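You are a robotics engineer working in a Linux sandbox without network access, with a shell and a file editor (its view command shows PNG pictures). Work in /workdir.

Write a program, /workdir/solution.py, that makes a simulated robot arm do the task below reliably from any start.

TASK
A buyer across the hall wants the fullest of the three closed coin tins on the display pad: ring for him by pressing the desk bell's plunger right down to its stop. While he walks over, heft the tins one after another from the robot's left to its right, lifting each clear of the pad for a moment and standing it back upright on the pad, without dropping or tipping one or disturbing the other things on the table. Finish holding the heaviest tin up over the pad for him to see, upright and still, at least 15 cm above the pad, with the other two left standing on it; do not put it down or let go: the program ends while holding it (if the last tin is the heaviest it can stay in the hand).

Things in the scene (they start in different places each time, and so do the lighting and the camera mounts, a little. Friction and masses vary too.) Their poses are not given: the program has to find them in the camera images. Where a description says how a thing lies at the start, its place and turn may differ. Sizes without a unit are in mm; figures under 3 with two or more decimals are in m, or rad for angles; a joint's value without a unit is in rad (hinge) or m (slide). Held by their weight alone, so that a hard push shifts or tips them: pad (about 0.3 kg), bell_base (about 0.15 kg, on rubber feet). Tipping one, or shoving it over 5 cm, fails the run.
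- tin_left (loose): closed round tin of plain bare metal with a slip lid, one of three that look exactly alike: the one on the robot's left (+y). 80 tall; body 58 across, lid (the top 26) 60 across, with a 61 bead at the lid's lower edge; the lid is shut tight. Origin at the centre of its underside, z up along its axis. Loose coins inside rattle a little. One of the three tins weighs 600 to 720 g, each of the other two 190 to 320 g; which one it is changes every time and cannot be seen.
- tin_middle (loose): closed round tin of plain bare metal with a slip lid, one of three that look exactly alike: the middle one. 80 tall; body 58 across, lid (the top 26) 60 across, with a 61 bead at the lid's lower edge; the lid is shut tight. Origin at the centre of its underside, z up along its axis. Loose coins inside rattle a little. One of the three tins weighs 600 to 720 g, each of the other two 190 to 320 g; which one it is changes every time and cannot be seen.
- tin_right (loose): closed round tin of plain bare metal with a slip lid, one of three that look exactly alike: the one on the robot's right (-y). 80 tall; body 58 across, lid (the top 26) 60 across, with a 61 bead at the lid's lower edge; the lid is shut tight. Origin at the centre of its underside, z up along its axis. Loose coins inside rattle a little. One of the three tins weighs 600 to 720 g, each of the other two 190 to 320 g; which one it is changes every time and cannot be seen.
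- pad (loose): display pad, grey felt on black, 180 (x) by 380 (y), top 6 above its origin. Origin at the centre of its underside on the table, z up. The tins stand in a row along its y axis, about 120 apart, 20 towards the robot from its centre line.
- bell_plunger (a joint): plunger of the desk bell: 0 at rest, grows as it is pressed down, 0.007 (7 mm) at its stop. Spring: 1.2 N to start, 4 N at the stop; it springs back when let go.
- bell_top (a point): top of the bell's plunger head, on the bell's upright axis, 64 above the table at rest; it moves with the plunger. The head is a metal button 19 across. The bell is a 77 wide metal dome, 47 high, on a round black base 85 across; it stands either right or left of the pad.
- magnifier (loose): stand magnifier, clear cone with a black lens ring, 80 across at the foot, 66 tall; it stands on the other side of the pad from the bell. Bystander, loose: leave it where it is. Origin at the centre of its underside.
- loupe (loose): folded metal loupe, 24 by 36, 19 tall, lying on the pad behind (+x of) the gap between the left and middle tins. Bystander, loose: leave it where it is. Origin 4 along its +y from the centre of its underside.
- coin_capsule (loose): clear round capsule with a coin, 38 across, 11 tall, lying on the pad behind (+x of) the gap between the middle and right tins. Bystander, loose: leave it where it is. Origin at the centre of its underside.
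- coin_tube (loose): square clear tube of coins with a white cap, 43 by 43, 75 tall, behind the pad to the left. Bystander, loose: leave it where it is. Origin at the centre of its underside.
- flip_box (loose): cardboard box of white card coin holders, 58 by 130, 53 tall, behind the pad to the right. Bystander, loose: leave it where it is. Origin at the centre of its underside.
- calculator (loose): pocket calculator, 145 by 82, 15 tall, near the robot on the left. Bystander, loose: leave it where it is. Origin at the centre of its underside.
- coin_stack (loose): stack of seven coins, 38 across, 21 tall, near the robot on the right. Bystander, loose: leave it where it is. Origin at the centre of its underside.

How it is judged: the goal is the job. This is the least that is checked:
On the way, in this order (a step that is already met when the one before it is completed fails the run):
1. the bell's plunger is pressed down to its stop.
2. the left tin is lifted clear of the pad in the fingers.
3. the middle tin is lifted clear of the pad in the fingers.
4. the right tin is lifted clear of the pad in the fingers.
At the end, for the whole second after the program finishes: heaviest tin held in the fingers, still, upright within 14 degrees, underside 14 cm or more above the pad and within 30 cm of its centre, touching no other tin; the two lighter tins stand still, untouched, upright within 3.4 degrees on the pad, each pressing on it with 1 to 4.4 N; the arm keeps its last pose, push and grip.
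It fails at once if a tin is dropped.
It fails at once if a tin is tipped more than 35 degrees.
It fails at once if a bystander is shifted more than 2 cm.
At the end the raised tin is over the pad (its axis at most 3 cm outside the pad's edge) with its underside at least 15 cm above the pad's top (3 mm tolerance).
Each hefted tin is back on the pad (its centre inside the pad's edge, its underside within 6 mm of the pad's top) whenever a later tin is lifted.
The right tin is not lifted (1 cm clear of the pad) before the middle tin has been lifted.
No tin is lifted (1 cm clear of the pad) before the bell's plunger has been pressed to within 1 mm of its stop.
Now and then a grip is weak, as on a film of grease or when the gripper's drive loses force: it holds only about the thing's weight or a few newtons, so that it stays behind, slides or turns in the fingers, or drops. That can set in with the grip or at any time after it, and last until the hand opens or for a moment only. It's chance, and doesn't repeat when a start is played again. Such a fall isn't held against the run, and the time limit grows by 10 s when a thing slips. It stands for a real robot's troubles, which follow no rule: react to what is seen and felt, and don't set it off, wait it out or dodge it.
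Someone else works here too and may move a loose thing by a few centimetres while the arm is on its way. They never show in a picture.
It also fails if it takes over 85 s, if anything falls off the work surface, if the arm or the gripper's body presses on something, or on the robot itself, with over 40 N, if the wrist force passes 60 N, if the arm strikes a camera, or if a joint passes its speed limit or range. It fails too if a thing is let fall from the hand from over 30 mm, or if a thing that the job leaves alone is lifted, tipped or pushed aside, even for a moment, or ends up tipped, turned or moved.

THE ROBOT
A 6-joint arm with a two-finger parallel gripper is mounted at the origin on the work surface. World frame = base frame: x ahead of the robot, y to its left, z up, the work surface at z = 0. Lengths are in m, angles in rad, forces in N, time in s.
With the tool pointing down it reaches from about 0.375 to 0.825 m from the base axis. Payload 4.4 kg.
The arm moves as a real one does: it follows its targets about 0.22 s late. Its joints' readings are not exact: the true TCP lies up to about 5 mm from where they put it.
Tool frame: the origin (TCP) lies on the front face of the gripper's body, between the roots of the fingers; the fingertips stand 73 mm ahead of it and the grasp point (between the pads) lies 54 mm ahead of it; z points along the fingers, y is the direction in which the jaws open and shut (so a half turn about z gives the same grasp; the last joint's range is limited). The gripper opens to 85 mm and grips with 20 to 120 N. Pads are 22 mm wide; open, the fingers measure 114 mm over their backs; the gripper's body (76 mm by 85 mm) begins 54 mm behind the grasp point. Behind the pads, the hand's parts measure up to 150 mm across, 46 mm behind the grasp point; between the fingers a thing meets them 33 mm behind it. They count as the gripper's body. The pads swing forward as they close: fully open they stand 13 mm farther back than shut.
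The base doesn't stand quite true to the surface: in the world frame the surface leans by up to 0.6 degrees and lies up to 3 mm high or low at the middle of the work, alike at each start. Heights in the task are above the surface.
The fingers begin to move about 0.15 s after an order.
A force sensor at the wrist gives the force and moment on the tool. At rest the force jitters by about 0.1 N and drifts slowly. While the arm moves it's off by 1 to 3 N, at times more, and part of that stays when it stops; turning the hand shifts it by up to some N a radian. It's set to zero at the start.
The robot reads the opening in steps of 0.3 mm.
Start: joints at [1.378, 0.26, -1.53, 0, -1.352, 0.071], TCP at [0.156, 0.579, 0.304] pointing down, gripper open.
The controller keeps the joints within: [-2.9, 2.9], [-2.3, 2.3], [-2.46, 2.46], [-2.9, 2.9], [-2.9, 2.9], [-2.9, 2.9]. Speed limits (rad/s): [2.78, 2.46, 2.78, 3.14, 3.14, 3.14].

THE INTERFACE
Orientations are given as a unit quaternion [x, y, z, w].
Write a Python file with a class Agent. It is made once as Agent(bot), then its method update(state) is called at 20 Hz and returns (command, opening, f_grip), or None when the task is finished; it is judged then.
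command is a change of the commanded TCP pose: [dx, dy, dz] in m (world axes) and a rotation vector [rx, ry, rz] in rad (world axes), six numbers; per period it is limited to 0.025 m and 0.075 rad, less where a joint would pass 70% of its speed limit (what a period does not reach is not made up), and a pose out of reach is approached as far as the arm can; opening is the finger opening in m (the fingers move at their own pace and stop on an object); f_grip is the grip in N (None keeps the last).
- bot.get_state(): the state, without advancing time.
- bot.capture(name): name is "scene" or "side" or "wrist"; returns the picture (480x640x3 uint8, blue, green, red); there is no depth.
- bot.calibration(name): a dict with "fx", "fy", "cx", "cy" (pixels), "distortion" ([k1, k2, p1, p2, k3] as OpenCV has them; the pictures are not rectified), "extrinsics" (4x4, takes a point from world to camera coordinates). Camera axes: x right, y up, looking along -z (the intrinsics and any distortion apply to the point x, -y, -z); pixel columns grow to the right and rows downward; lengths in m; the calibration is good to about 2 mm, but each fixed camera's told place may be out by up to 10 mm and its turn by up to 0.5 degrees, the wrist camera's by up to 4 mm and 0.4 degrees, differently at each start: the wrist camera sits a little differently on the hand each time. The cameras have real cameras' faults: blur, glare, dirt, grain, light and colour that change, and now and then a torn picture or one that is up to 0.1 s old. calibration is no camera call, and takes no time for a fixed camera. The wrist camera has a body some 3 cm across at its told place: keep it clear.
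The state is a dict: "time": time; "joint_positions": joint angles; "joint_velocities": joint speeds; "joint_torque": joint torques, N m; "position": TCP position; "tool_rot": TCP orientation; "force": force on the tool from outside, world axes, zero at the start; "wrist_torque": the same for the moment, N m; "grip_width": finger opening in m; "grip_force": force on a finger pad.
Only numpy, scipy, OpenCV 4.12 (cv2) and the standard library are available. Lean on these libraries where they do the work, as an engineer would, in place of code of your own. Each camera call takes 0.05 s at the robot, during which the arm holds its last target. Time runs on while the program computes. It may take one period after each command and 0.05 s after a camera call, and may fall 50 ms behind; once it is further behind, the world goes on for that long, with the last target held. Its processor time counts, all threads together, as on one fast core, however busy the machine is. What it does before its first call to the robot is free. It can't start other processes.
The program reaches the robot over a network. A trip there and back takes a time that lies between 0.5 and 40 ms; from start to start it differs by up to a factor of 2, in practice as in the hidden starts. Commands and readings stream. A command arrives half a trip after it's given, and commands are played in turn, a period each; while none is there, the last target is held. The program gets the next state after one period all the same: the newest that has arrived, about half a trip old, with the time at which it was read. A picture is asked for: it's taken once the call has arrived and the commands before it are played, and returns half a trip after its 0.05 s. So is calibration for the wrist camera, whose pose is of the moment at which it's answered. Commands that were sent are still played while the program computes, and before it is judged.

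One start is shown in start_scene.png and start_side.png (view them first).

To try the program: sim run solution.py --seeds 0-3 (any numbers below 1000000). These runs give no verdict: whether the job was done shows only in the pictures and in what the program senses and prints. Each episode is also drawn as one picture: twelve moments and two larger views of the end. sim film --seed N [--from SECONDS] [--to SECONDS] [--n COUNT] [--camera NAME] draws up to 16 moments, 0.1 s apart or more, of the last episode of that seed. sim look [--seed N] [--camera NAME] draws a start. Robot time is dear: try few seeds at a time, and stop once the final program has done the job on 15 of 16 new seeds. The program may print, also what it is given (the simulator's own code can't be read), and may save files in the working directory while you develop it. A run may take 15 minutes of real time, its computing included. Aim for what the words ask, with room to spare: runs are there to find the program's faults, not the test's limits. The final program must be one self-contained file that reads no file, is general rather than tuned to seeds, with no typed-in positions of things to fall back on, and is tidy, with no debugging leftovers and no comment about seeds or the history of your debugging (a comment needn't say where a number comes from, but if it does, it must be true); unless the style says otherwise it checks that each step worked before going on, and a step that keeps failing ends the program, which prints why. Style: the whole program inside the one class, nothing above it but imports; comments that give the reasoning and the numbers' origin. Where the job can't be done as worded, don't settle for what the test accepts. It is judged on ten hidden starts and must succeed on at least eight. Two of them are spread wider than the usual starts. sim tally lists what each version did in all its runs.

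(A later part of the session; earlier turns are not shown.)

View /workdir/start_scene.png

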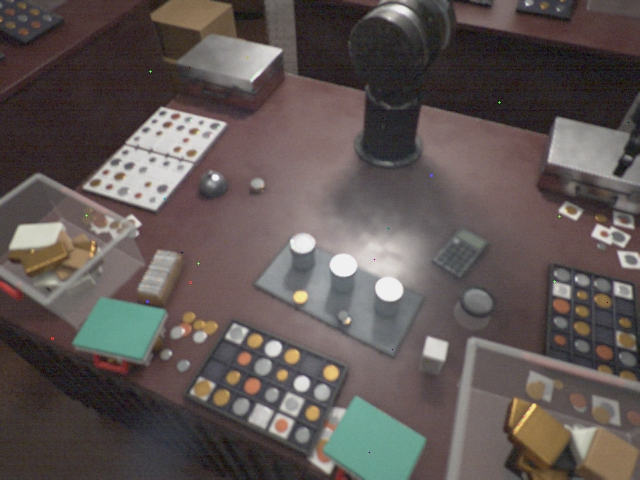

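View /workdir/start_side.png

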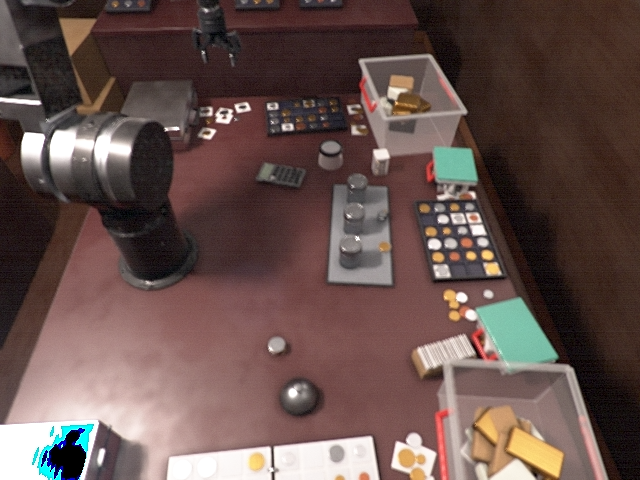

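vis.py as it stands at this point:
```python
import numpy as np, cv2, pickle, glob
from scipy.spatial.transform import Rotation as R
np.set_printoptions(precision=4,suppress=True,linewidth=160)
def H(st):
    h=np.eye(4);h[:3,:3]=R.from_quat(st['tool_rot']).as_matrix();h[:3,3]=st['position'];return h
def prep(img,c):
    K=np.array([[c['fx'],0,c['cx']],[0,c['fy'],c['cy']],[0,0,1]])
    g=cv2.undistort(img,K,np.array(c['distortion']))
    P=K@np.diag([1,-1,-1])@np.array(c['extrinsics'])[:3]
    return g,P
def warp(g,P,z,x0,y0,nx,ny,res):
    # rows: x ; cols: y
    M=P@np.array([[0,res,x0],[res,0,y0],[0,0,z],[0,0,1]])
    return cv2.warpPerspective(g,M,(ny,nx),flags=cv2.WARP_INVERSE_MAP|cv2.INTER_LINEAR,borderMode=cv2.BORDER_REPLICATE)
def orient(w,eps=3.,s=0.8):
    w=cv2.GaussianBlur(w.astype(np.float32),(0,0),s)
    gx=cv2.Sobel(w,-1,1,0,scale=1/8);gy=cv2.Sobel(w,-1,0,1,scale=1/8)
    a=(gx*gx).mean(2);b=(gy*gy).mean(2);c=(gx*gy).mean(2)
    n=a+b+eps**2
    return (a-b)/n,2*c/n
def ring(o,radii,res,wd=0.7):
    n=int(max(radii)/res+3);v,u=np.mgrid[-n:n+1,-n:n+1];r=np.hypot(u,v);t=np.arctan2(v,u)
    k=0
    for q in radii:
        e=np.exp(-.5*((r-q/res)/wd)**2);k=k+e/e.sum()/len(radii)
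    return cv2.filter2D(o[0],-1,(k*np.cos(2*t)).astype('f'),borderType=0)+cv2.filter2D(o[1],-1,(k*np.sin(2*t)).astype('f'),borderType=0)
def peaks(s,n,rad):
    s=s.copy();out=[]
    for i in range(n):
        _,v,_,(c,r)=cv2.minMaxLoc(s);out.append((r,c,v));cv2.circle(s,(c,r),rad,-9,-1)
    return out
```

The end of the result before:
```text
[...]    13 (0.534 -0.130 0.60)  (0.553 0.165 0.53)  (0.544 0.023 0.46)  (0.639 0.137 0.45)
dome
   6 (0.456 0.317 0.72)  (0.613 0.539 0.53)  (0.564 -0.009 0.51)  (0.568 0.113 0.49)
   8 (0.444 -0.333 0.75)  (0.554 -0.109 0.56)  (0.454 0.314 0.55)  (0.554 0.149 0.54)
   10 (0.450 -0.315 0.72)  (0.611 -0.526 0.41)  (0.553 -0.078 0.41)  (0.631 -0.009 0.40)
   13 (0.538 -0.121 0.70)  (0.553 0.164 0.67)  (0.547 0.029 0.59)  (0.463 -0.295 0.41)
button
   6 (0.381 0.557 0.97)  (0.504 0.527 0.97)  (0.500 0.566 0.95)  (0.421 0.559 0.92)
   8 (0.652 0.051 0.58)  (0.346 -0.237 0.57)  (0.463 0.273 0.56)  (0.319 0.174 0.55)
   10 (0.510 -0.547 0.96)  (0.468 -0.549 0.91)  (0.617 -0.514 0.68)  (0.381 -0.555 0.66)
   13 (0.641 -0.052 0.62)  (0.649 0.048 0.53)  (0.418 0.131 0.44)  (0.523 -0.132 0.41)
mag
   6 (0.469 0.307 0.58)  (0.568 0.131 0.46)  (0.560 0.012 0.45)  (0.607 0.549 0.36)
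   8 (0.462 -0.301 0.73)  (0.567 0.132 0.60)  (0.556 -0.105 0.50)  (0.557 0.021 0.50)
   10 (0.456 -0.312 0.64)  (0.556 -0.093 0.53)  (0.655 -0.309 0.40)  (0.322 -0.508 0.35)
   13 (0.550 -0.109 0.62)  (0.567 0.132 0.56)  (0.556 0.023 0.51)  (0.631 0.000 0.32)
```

```bash
cd /workdir; cat > t2.py <<'E'
from vis import *
D=[pickle.load(open(f,'rb'))[0] for f in sorted(glob.glob('data/p1*'))]
items=[(1,13,.086,.550,.006),(2,13,.086,.516,-.018),(3,13,.086,.532,-.013),(5,13,.086,.562,.021),(0,14,.086,.475,.2),
(1,14,.064,.512,.372),(2,12,.064,.551,-.343),(5,14,.064,.456,.315),(0,12,.064,.463,-.313),(4,10,.064,.516,-.378)]
T=[]
for d,i,z,x,y in items:
    g,P=prep(D[d][i][1],D[d][i][2]);res=.0003
    w=warp(g,P,z,x-.054,y-.054,360,360,res)
    for k in range(0,360,33): cv2.line(w,(int(180+(k//33-5)*33.33),350),(int(180+(k//33-5)*33.33),360),(0,255,0))
    T.append(w)
    res=.0005;w=warp(g,P,z,x-.08,y-.08,320,320,res);o=orient(w,s=1.)
    if z>.08:
        s=ring(o,[.030,.026,.018],res);r,c,v=peaks(s[140:180,140:180],1,3)[0];r+=140;c+=140
        print(' '.join('%.1f:%.2f'%(q*1000,ring(o,[q],res)[r,c]) for q in np.arange(.014,.034,.001)))
cv2.imwrite('m1.png',np.vstack([np.hstack(T[:5]),np.hstack(T[5:])]))
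E
python3 t2.py
```

View /workdir/m1.png

```text
14.0:0.07 15.0:0.35 16.0:0.39 17.0:0.56 18.0:0.54 19.0:0.38 20.0:0.36 21.0:0.45 22.0:0.57 23.0:0.73 24.0:0.69 25.0:0.65 26.0:0.78 27.0:0.72 28.0:0.65 29.0:0.62 30.0:0.44 31.0:0.21 32.0:0.10 33.0:0.09 34.0:0.08
14.0:0.15 15.0:0.24 16.0:0.27 17.0:0.31 18.0:0.33 19.0:0.25 20.0:0.32 21.0:0.34 22.0:0.47 23.0:0.47 24.0:0.48 25.0:0.56 26.0:0.66 27.0:0.47 28.0:0.50 29.0:0.46 30.0:0.34 31.0:0.17 32.0:0.04 33.0:0.00 34.0:-0.01
14.0:0.17 15.0:0.33 16.0:0.30 17.0:0.25 18.0:0.19 19.0:0.15 20.0:0.27 21.0:0.36 22.0:0.39 23.0:0.50 24.0:0.59 25.0:0.74 26.0:0.84 27.0:0.62 28.0:0.47 29.0:0.47 30.0:0.41 31.0:0.21 32.0:0.07 33.0:0.05 34.0:0.04
14.0:0.16 15.0:0.26 16.0:0.23 17.0:0.21 18.0:0.35 19.0:0.24 20.0:0.20 21.0:0.27 22.0:0.44 23.0:0.63 24.0:0.83 25.0:0.75 26.0:0.71 27.0:0.65 28.0:0.46 29.0:0.36 30.0:0.39 31.0:0.31 32.0:0.16 33.0:0.12 34.0:0.10
14.0:0.01 15.0:0.03 16.0:0.04 17.0:0.10 18.0:0.13 19.0:0.08 20.0:0.18 21.0:0.29 22.0:0.33 23.0:0.48 24.0:0.43 25.0:0.51 26.0:0.64 27.0:0.51 28.0:0.44 29.0:0.38 30.0:0.28 31.0:0.16 32.0:0.08 33.0:0.07 34.0:0.08
```

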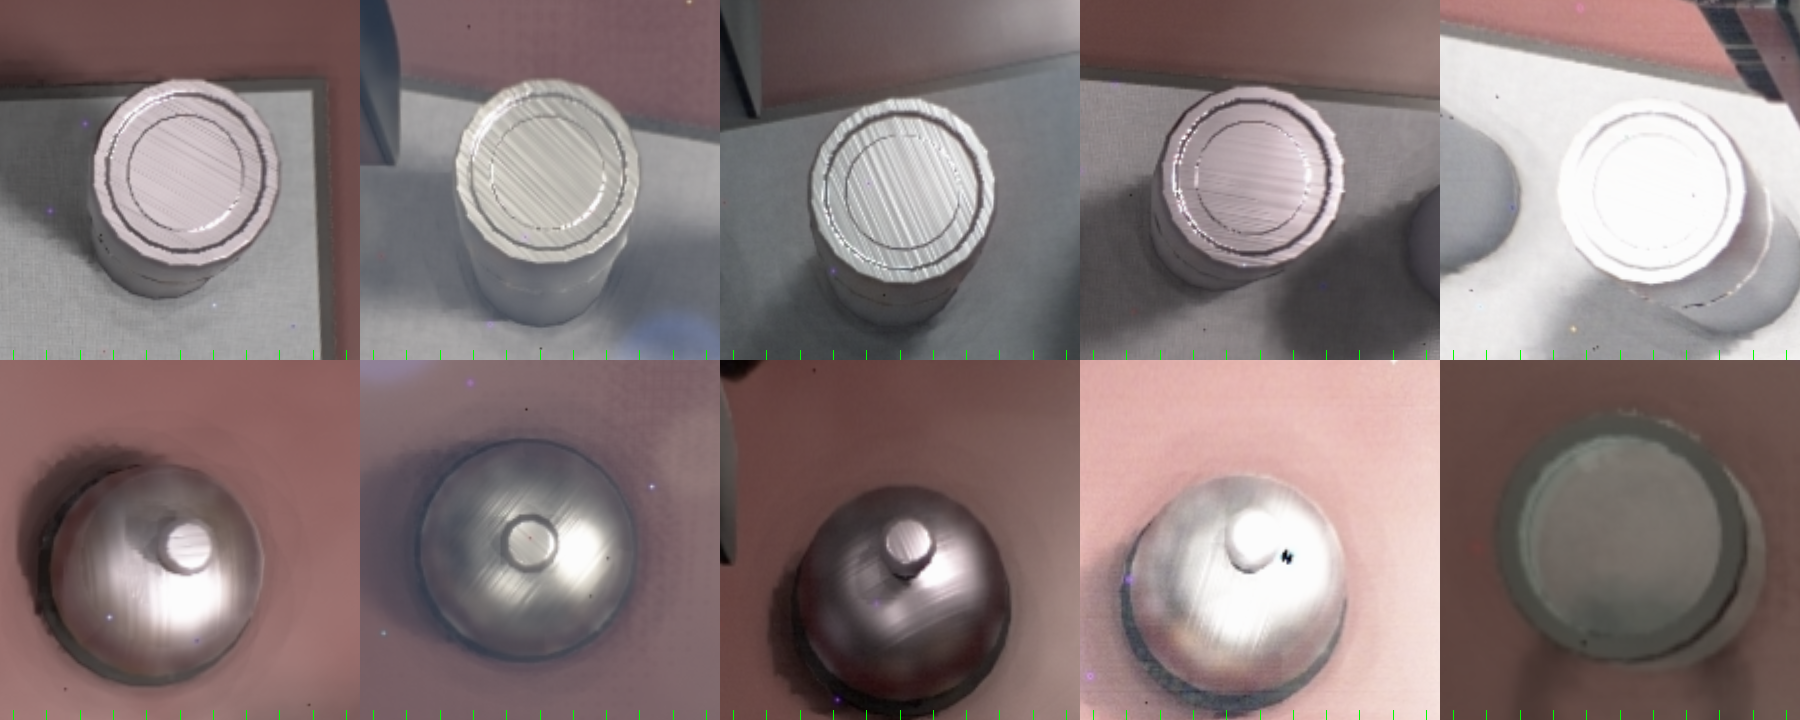

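```bash
cd /workdir; cat > solution.py <<'E'
import cv2
import numpy as np
from scipy.spatial.transform import Rotation


class Agent:
    """Ring the bell, heft the three tins from left to right, and hold up the heaviest."""

    class Failure(Exception):
        """A step kept failing; the message says which and why."""

    DT = 0.05
    TRIES = 4

    OPEN = 0.085
    GRIP = 70.0
    TIP_SHUT = 0.073
    LID_Z = 0.086
    BUTTON_Z = 0.064
    PAD = (0.180, 0.380)
    LID = ((0.086, (0.0178, 0.0246, 0.0287)),)
    BELL = ((0.006, (0.0425,)), (0.016, (0.0385,)), (0.064, (0.0080,)))
    HOVER = 0.090
    HOLD = 0.031
    HEFT = 0.025
    SHOW = 0.185

    def __init__(self, bot):
        cv2.setNumThreads(1)
        self.bot = bot
        self.state = bot.get_state()
        cal = bot.calibration("wrist")
        k = np.array([[cal["fx"], 0, cal["cx"]], [0, cal["fy"], cal["cy"]], [0, 0, 1]])
        self.undistort = cv2.initUndistortRectifyMap(
            k, np.array(cal["distortion"]), None, k, (640, 480), cv2.CV_16SC2)
        self.pixel_from_tool = (k @ np.diag([1, -1, -1]) @ np.array(cal["extrinsics"])[:3]
                                @ self.tool_pose())
        self.target = np.array(self.state["position"])
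        self.target_rot = Rotation.from_quat(self.state["tool_rot"])
        self.opening = self.OPEN
        self.script = self.job()

    def tool_pose(self):
        pose = np.eye(4)
        pose[:3, :3] = Rotation.from_quat(self.state["tool_rot"]).as_matrix()
        pose[:3, 3] = self.state["position"]
        return pose

    def view(self):
        image = cv2.remap(self.bot.capture("wrist"), *self.undistort, cv2.INTER_LINEAR)
        return image, self.pixel_from_tool @ np.linalg.inv(self.tool_pose())

    @staticmethod
    def edges(view, z, xs, ys):
        image, projection = view
        step = xs[1] - xs[0]
        warp = projection @ [[0, step, xs[0]], [step, 0, ys[0]], [0, 0, z], [0, 0, 1]]
        size, flags = (len(ys), len(xs)), cv2.WARP_INVERSE_MAP | cv2.INTER_LINEAR
        top = cv2.warpPerspective(image, warp, size, flags=flags, borderMode=cv2.BORDER_REPLICATE)
        seen = cv2.warpPerspective(np.ones(image.shape[:2], np.float32), warp, size, flags=flags)
        top = cv2.GaussianBlur(top.astype(np.float32), (0, 0), 0.7)
        gx, gy = cv2.Sobel(top, -1, 0, 1, scale=1 / 8), cv2.Sobel(top, -1, 1, 0, scale=1 / 8)
        xx, yy, xy = (cv2.transform(g, np.full((1, 3), 1 / 3)) for g in (gx * gx, gy * gy, gx * gy))
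        weight = seen / (xx + yy + 4 + 4 * np.median((xx + yy)[::4, ::4]))
        return (xx - yy) * weight, 2 * xy * weight, seen

    @staticmethod
    def correlate(edges, weight, normal):
        weight = weight / weight.sum()
        return sum(cv2.filter2D(part, -1, (weight * wave(2 * normal)).astype(np.float32),
                                borderType=cv2.BORDER_CONSTANT)
                   for part, wave in zip(edges, (np.cos, np.sin)))

    def rings(self, view, z, radii, xs, ys):
        step = xs[1] - xs[0]
        n = int(max(radii) / step) + 3
        x, y = np.mgrid[-n:n + 1, -n:n + 1]
        r = np.hypot(x, y)
        weight = sum(np.exp(-(r - radius / step) ** 2) / radius for radius in radii)
        edges = self.edges(view, z, xs, ys)
        return self.correlate(edges, weight, np.arctan2(y, x)), edges[2]

    def fused(self, views, model, xs, ys):
        total = 0
        for z, radii in model:
            scores, seen = zip(*(self.rings(view, z, radii, xs, ys) for view in views))
            scores = [cv2.dilate(score, np.ones((7, 7))) for score in scores]
            total += sum(scores) / np.maximum(sum(seen), 2)
        return total / len(model)

    def find_pad(self, views, xs, ys):
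        step = xs[1] - xs[0]
        c, s, seen = np.sum([self.edges(view, 0.0, xs, ys) for view in views], axis=0)
        edges = [cv2.resize(part / np.maximum(seen, 1), None, fx=1 / 3, fy=1 / 3,
                            interpolation=cv2.INTER_AREA) for part in (c, s)]
        step *= 3
        n = int(np.hypot(*self.PAD) / 2 / step) + 2
        x, y = np.mgrid[-n:n + 1, -n:n + 1] * step
        best = (-1,)
        for yaw in np.radians(np.arange(-44, 45, 2)):
            u = abs(x * np.cos(yaw) + y * np.sin(yaw)) - self.PAD[0] / 2
            v = abs(y * np.cos(yaw) - x * np.sin(yaw)) - self.PAD[1] / 2
            score = self.correlate(edges, np.exp(-((np.maximum(u, v) + 0.003) / step) ** 2), yaw + (v > u) * np.pi / 2)
            _, top, _, (col, row) = cv2.minMaxLoc(score)
            best = max(best, (top, xs[0] + row * step, ys[0] + col * step, yaw))
        return best

    @staticmethod
    def peaks(score, xs, ys, count):
        found = []
        for _ in range(count):
            _, top, _, (col, row) = cv2.minMaxLoc(score)
            found.append((top, np.array([xs[row], ys[col]])))
            cv2.circle(score, (col, row), int(0.058 / (xs[1] - xs[0])), -1, -1)
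        return found
    def job(self): yield
E
cat > t3.py <<'E'
from vis import *
import time
from solution import Agent
class Bot:
    def __init__(s,sh): s.sh=sh
    def get_state(s): return s.sh[3]
    def calibration(s,n): return s.sh[2]
    def capture(s,n): return s.sh[1]
for f in sorted(glob.glob('data/p1*')):
    sh,log=pickle.load(open(f,'rb'))
    views=[]
    for i in (6,8,10):
        a=Agent(Bot(sh[i]));views.append(a.view())
    xs=np.arange(.25,.8,.0015);ys=np.arange(-.62,.62,.0015)
    t=time.process_time()
    print('pad',np.array(a.find_pad(views,xs,ys)),time.process_time()-t)
    for n,m in (('lid',a.LID),('bell',a.BELL)):
        print(n,'  '.join('%.2f %s'%(v,p.round(3)) for v,p in a.peaks(a.fused(views,m,xs,ys),xs,ys,6)),time.process_time()-t)
# bin rim corners
sh,log=pickle.load(open(sorted(glob.glob('data/p1*'))[2],'rb'))
cv2.imwrite('m1.png',cv2.resize(np.hstack([sh[0][1],sh[3][1]]),None,fx=1.5,fy=1.5))
E
python3 t3.py
```

View /workdir/m1.png

```text
pad [ 0.614   0.4615  0.0775 -0.2094] 0.27968427000000007
lid 0.53 [ 0.427 -0.047]  0.38 [0.475 0.205]  0.36 [0.447 0.088]  0.35 [ 0.477 -0.299]  0.32 [0.55  0.278]  0.32 [ 0.354 -0.299] 0.40649119600000005
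bell 0.71 [ 0.466 -0.311]  0.37 [0.342 0.325]  0.34 [0.534 0.347]  0.30 [0.52  0.094]  0.29 [0.507 0.407]  0.29 [ 0.67  -0.361] 0.8071376650000001
pad [ 0.7118  0.5785 -0.1115  0.0349] 0.2754679430000002
lid 0.69 [ 0.561 -0.119]  0.68 [ 0.559 -0.229]  0.64 [0.546 0.007]  0.53 [ 0.415 -0.344]  0.34 [0.517 0.356]  0.32 [ 0.381 -0.283] 0.4005443510000002
bell 0.47 [0.513 0.37 ]  0.43 [ 0.402 -0.353]  0.42 [ 0.559 -0.124]  0.37 [0.364 0.304]  0.34 [ 0.534 -0.007]  0.34 [ 0.558 -0.383] 0.7975388690000003
pad [ 0.6937  0.5335 -0.026  -0.1745] 0.2593327699999999
lid 0.65 [0.537 0.1  ]  0.65 [ 0.493 -0.14 ]  0.54 [ 0.511 -0.017]  0.36 [ 0.555 -0.328]  0.35 [ 0.514 -0.074]  0.29 [ 0.378 -0.229] 0.38394264200000006
bell 0.58 [ 0.547 -0.343]  0.37 [0.363 0.278]  0.37 [0.532 0.101]  0.36 [0.474 0.385]  0.34 [ 0.486 -0.161]  0.34 [0.477 0.319] 0.787198241
pad [ 0.6458  0.5515 -0.0035  0.1745] 0.267580723
lid 0.68 [0.504 0.112]  0.65 [ 0.543 -0.119]  0.65 [ 0.532 -0.013]  0.31 [0.664 0.281]  0.31 [ 0.501 -0.371]  0.31 [ 0.604 -0.047] 0.39433271700000017
bell 0.61 [0.444 0.259]  0.39 [0.31  0.211]  0.37 [0.492 0.113]  0.35 [ 0.501 -0.389]  0.35 [ 0.549 -0.125]  0.32 [0.568 0.148] 0.7880293699999998
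pad [ 0.6997  0.538   0.091  -0.1745] 0.3133528449999998
lid 0.61 [0.537 0.205]  0.60 [0.522 0.094]  0.60 [ 0.498 -0.016]  0.37 [ 0.573 -0.065]  0.32 [0.411 0.403]  0.32 [0.523 0.035] 0.44614490100000026
bell 0.43 [0.4   0.424]  0.41 [0.517 0.095]  0.35 [0.355 0.302]  0.34 [0.606 0.151]  0.34 [ 0.517 -0.377]  0.31 [0.531 0.209] 0.8985200180000001
pad [ 0.6608  0.583   0.001  -0.0698] 0.32058628699999936
lid 0.73 [0.562 0.022]  0.64 [ 0.55  -0.106]  0.62 [0.568 0.124]  0.40 [ 0.46  -0.302]  0.33 [0.459 0.304]  0.32 [0.606 0.059] 0.46101418699999996
bell 0.68 [0.453 0.311]  0.42 [0.337 0.2  ]  0.38 [ 0.454 -0.308]  0.37 [0.556 0.128]  0.32 [ 0.558 -0.112]  0.32 [ 0.669 -0.325] 0.8767975269999999
```

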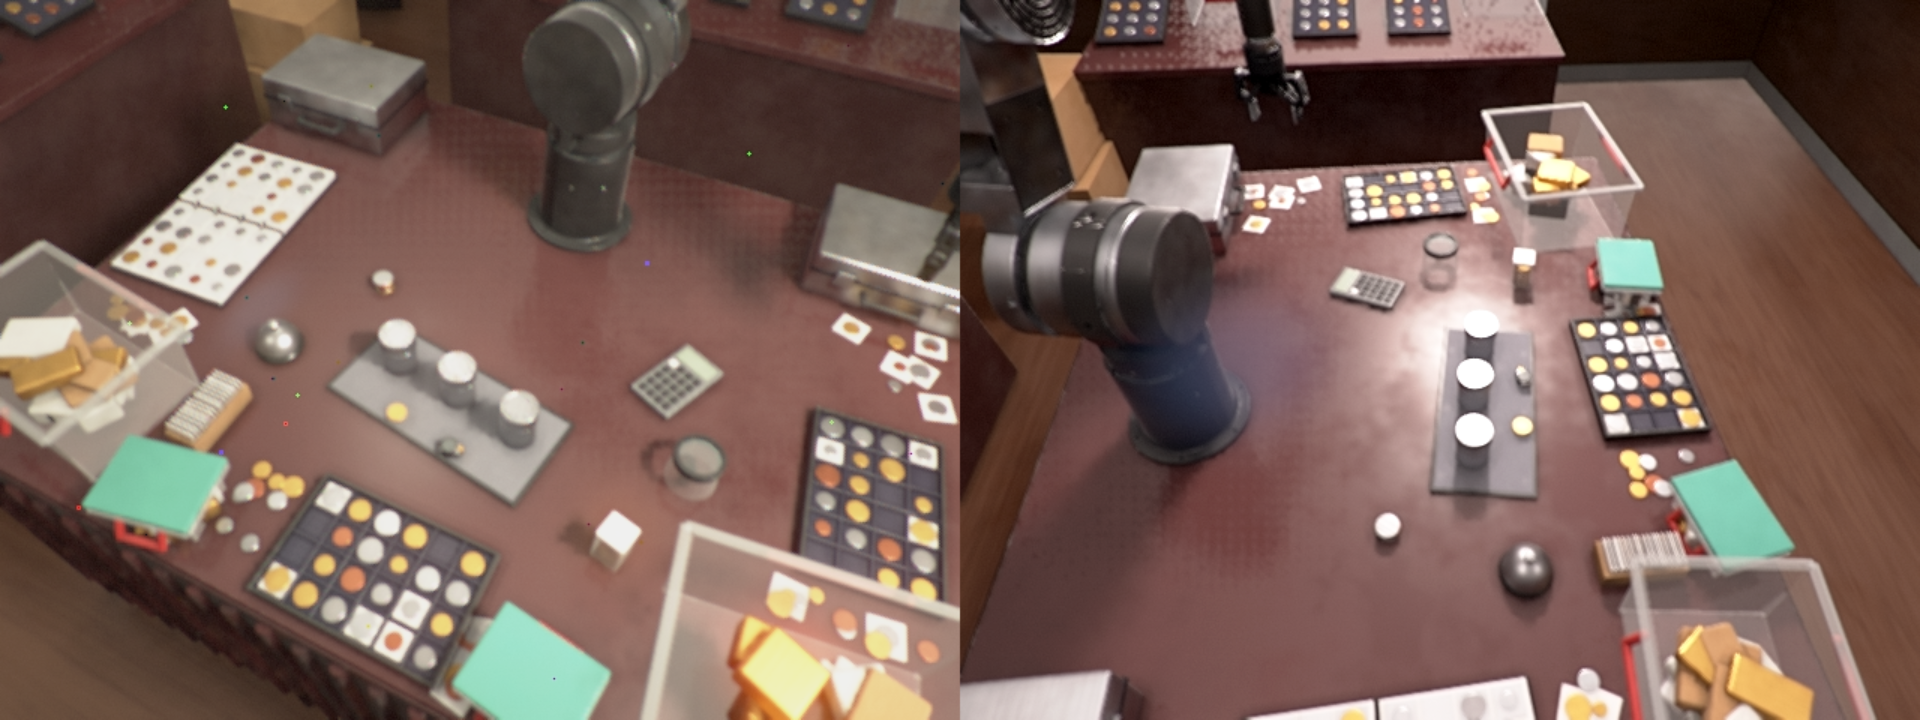

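```bash
cd /workdir; cat > t4.py <<'E'
from vis import *
sh,log=pickle.load(open(sorted(glob.glob('data/p1*'))[2],'rb'))
P1=prep(sh[0][1],sh[0][2])[1];P2=prep(sh[3][1],sh[3][2])[1]
for a,b in (((688,524),(1513-960,194)),((197,322),(1628-960,562))):
    X=cv2.triangulatePoints(P1,P2,np.array(a,float)/1.5,np.array(b,float)/1.5);print((X[:3]/X[3]).T)
E
python3 t4.py
```

```text
[[0.6556 0.3841 0.1686]]
[[ 0.6655 -0.3851  0.144 ]]
```

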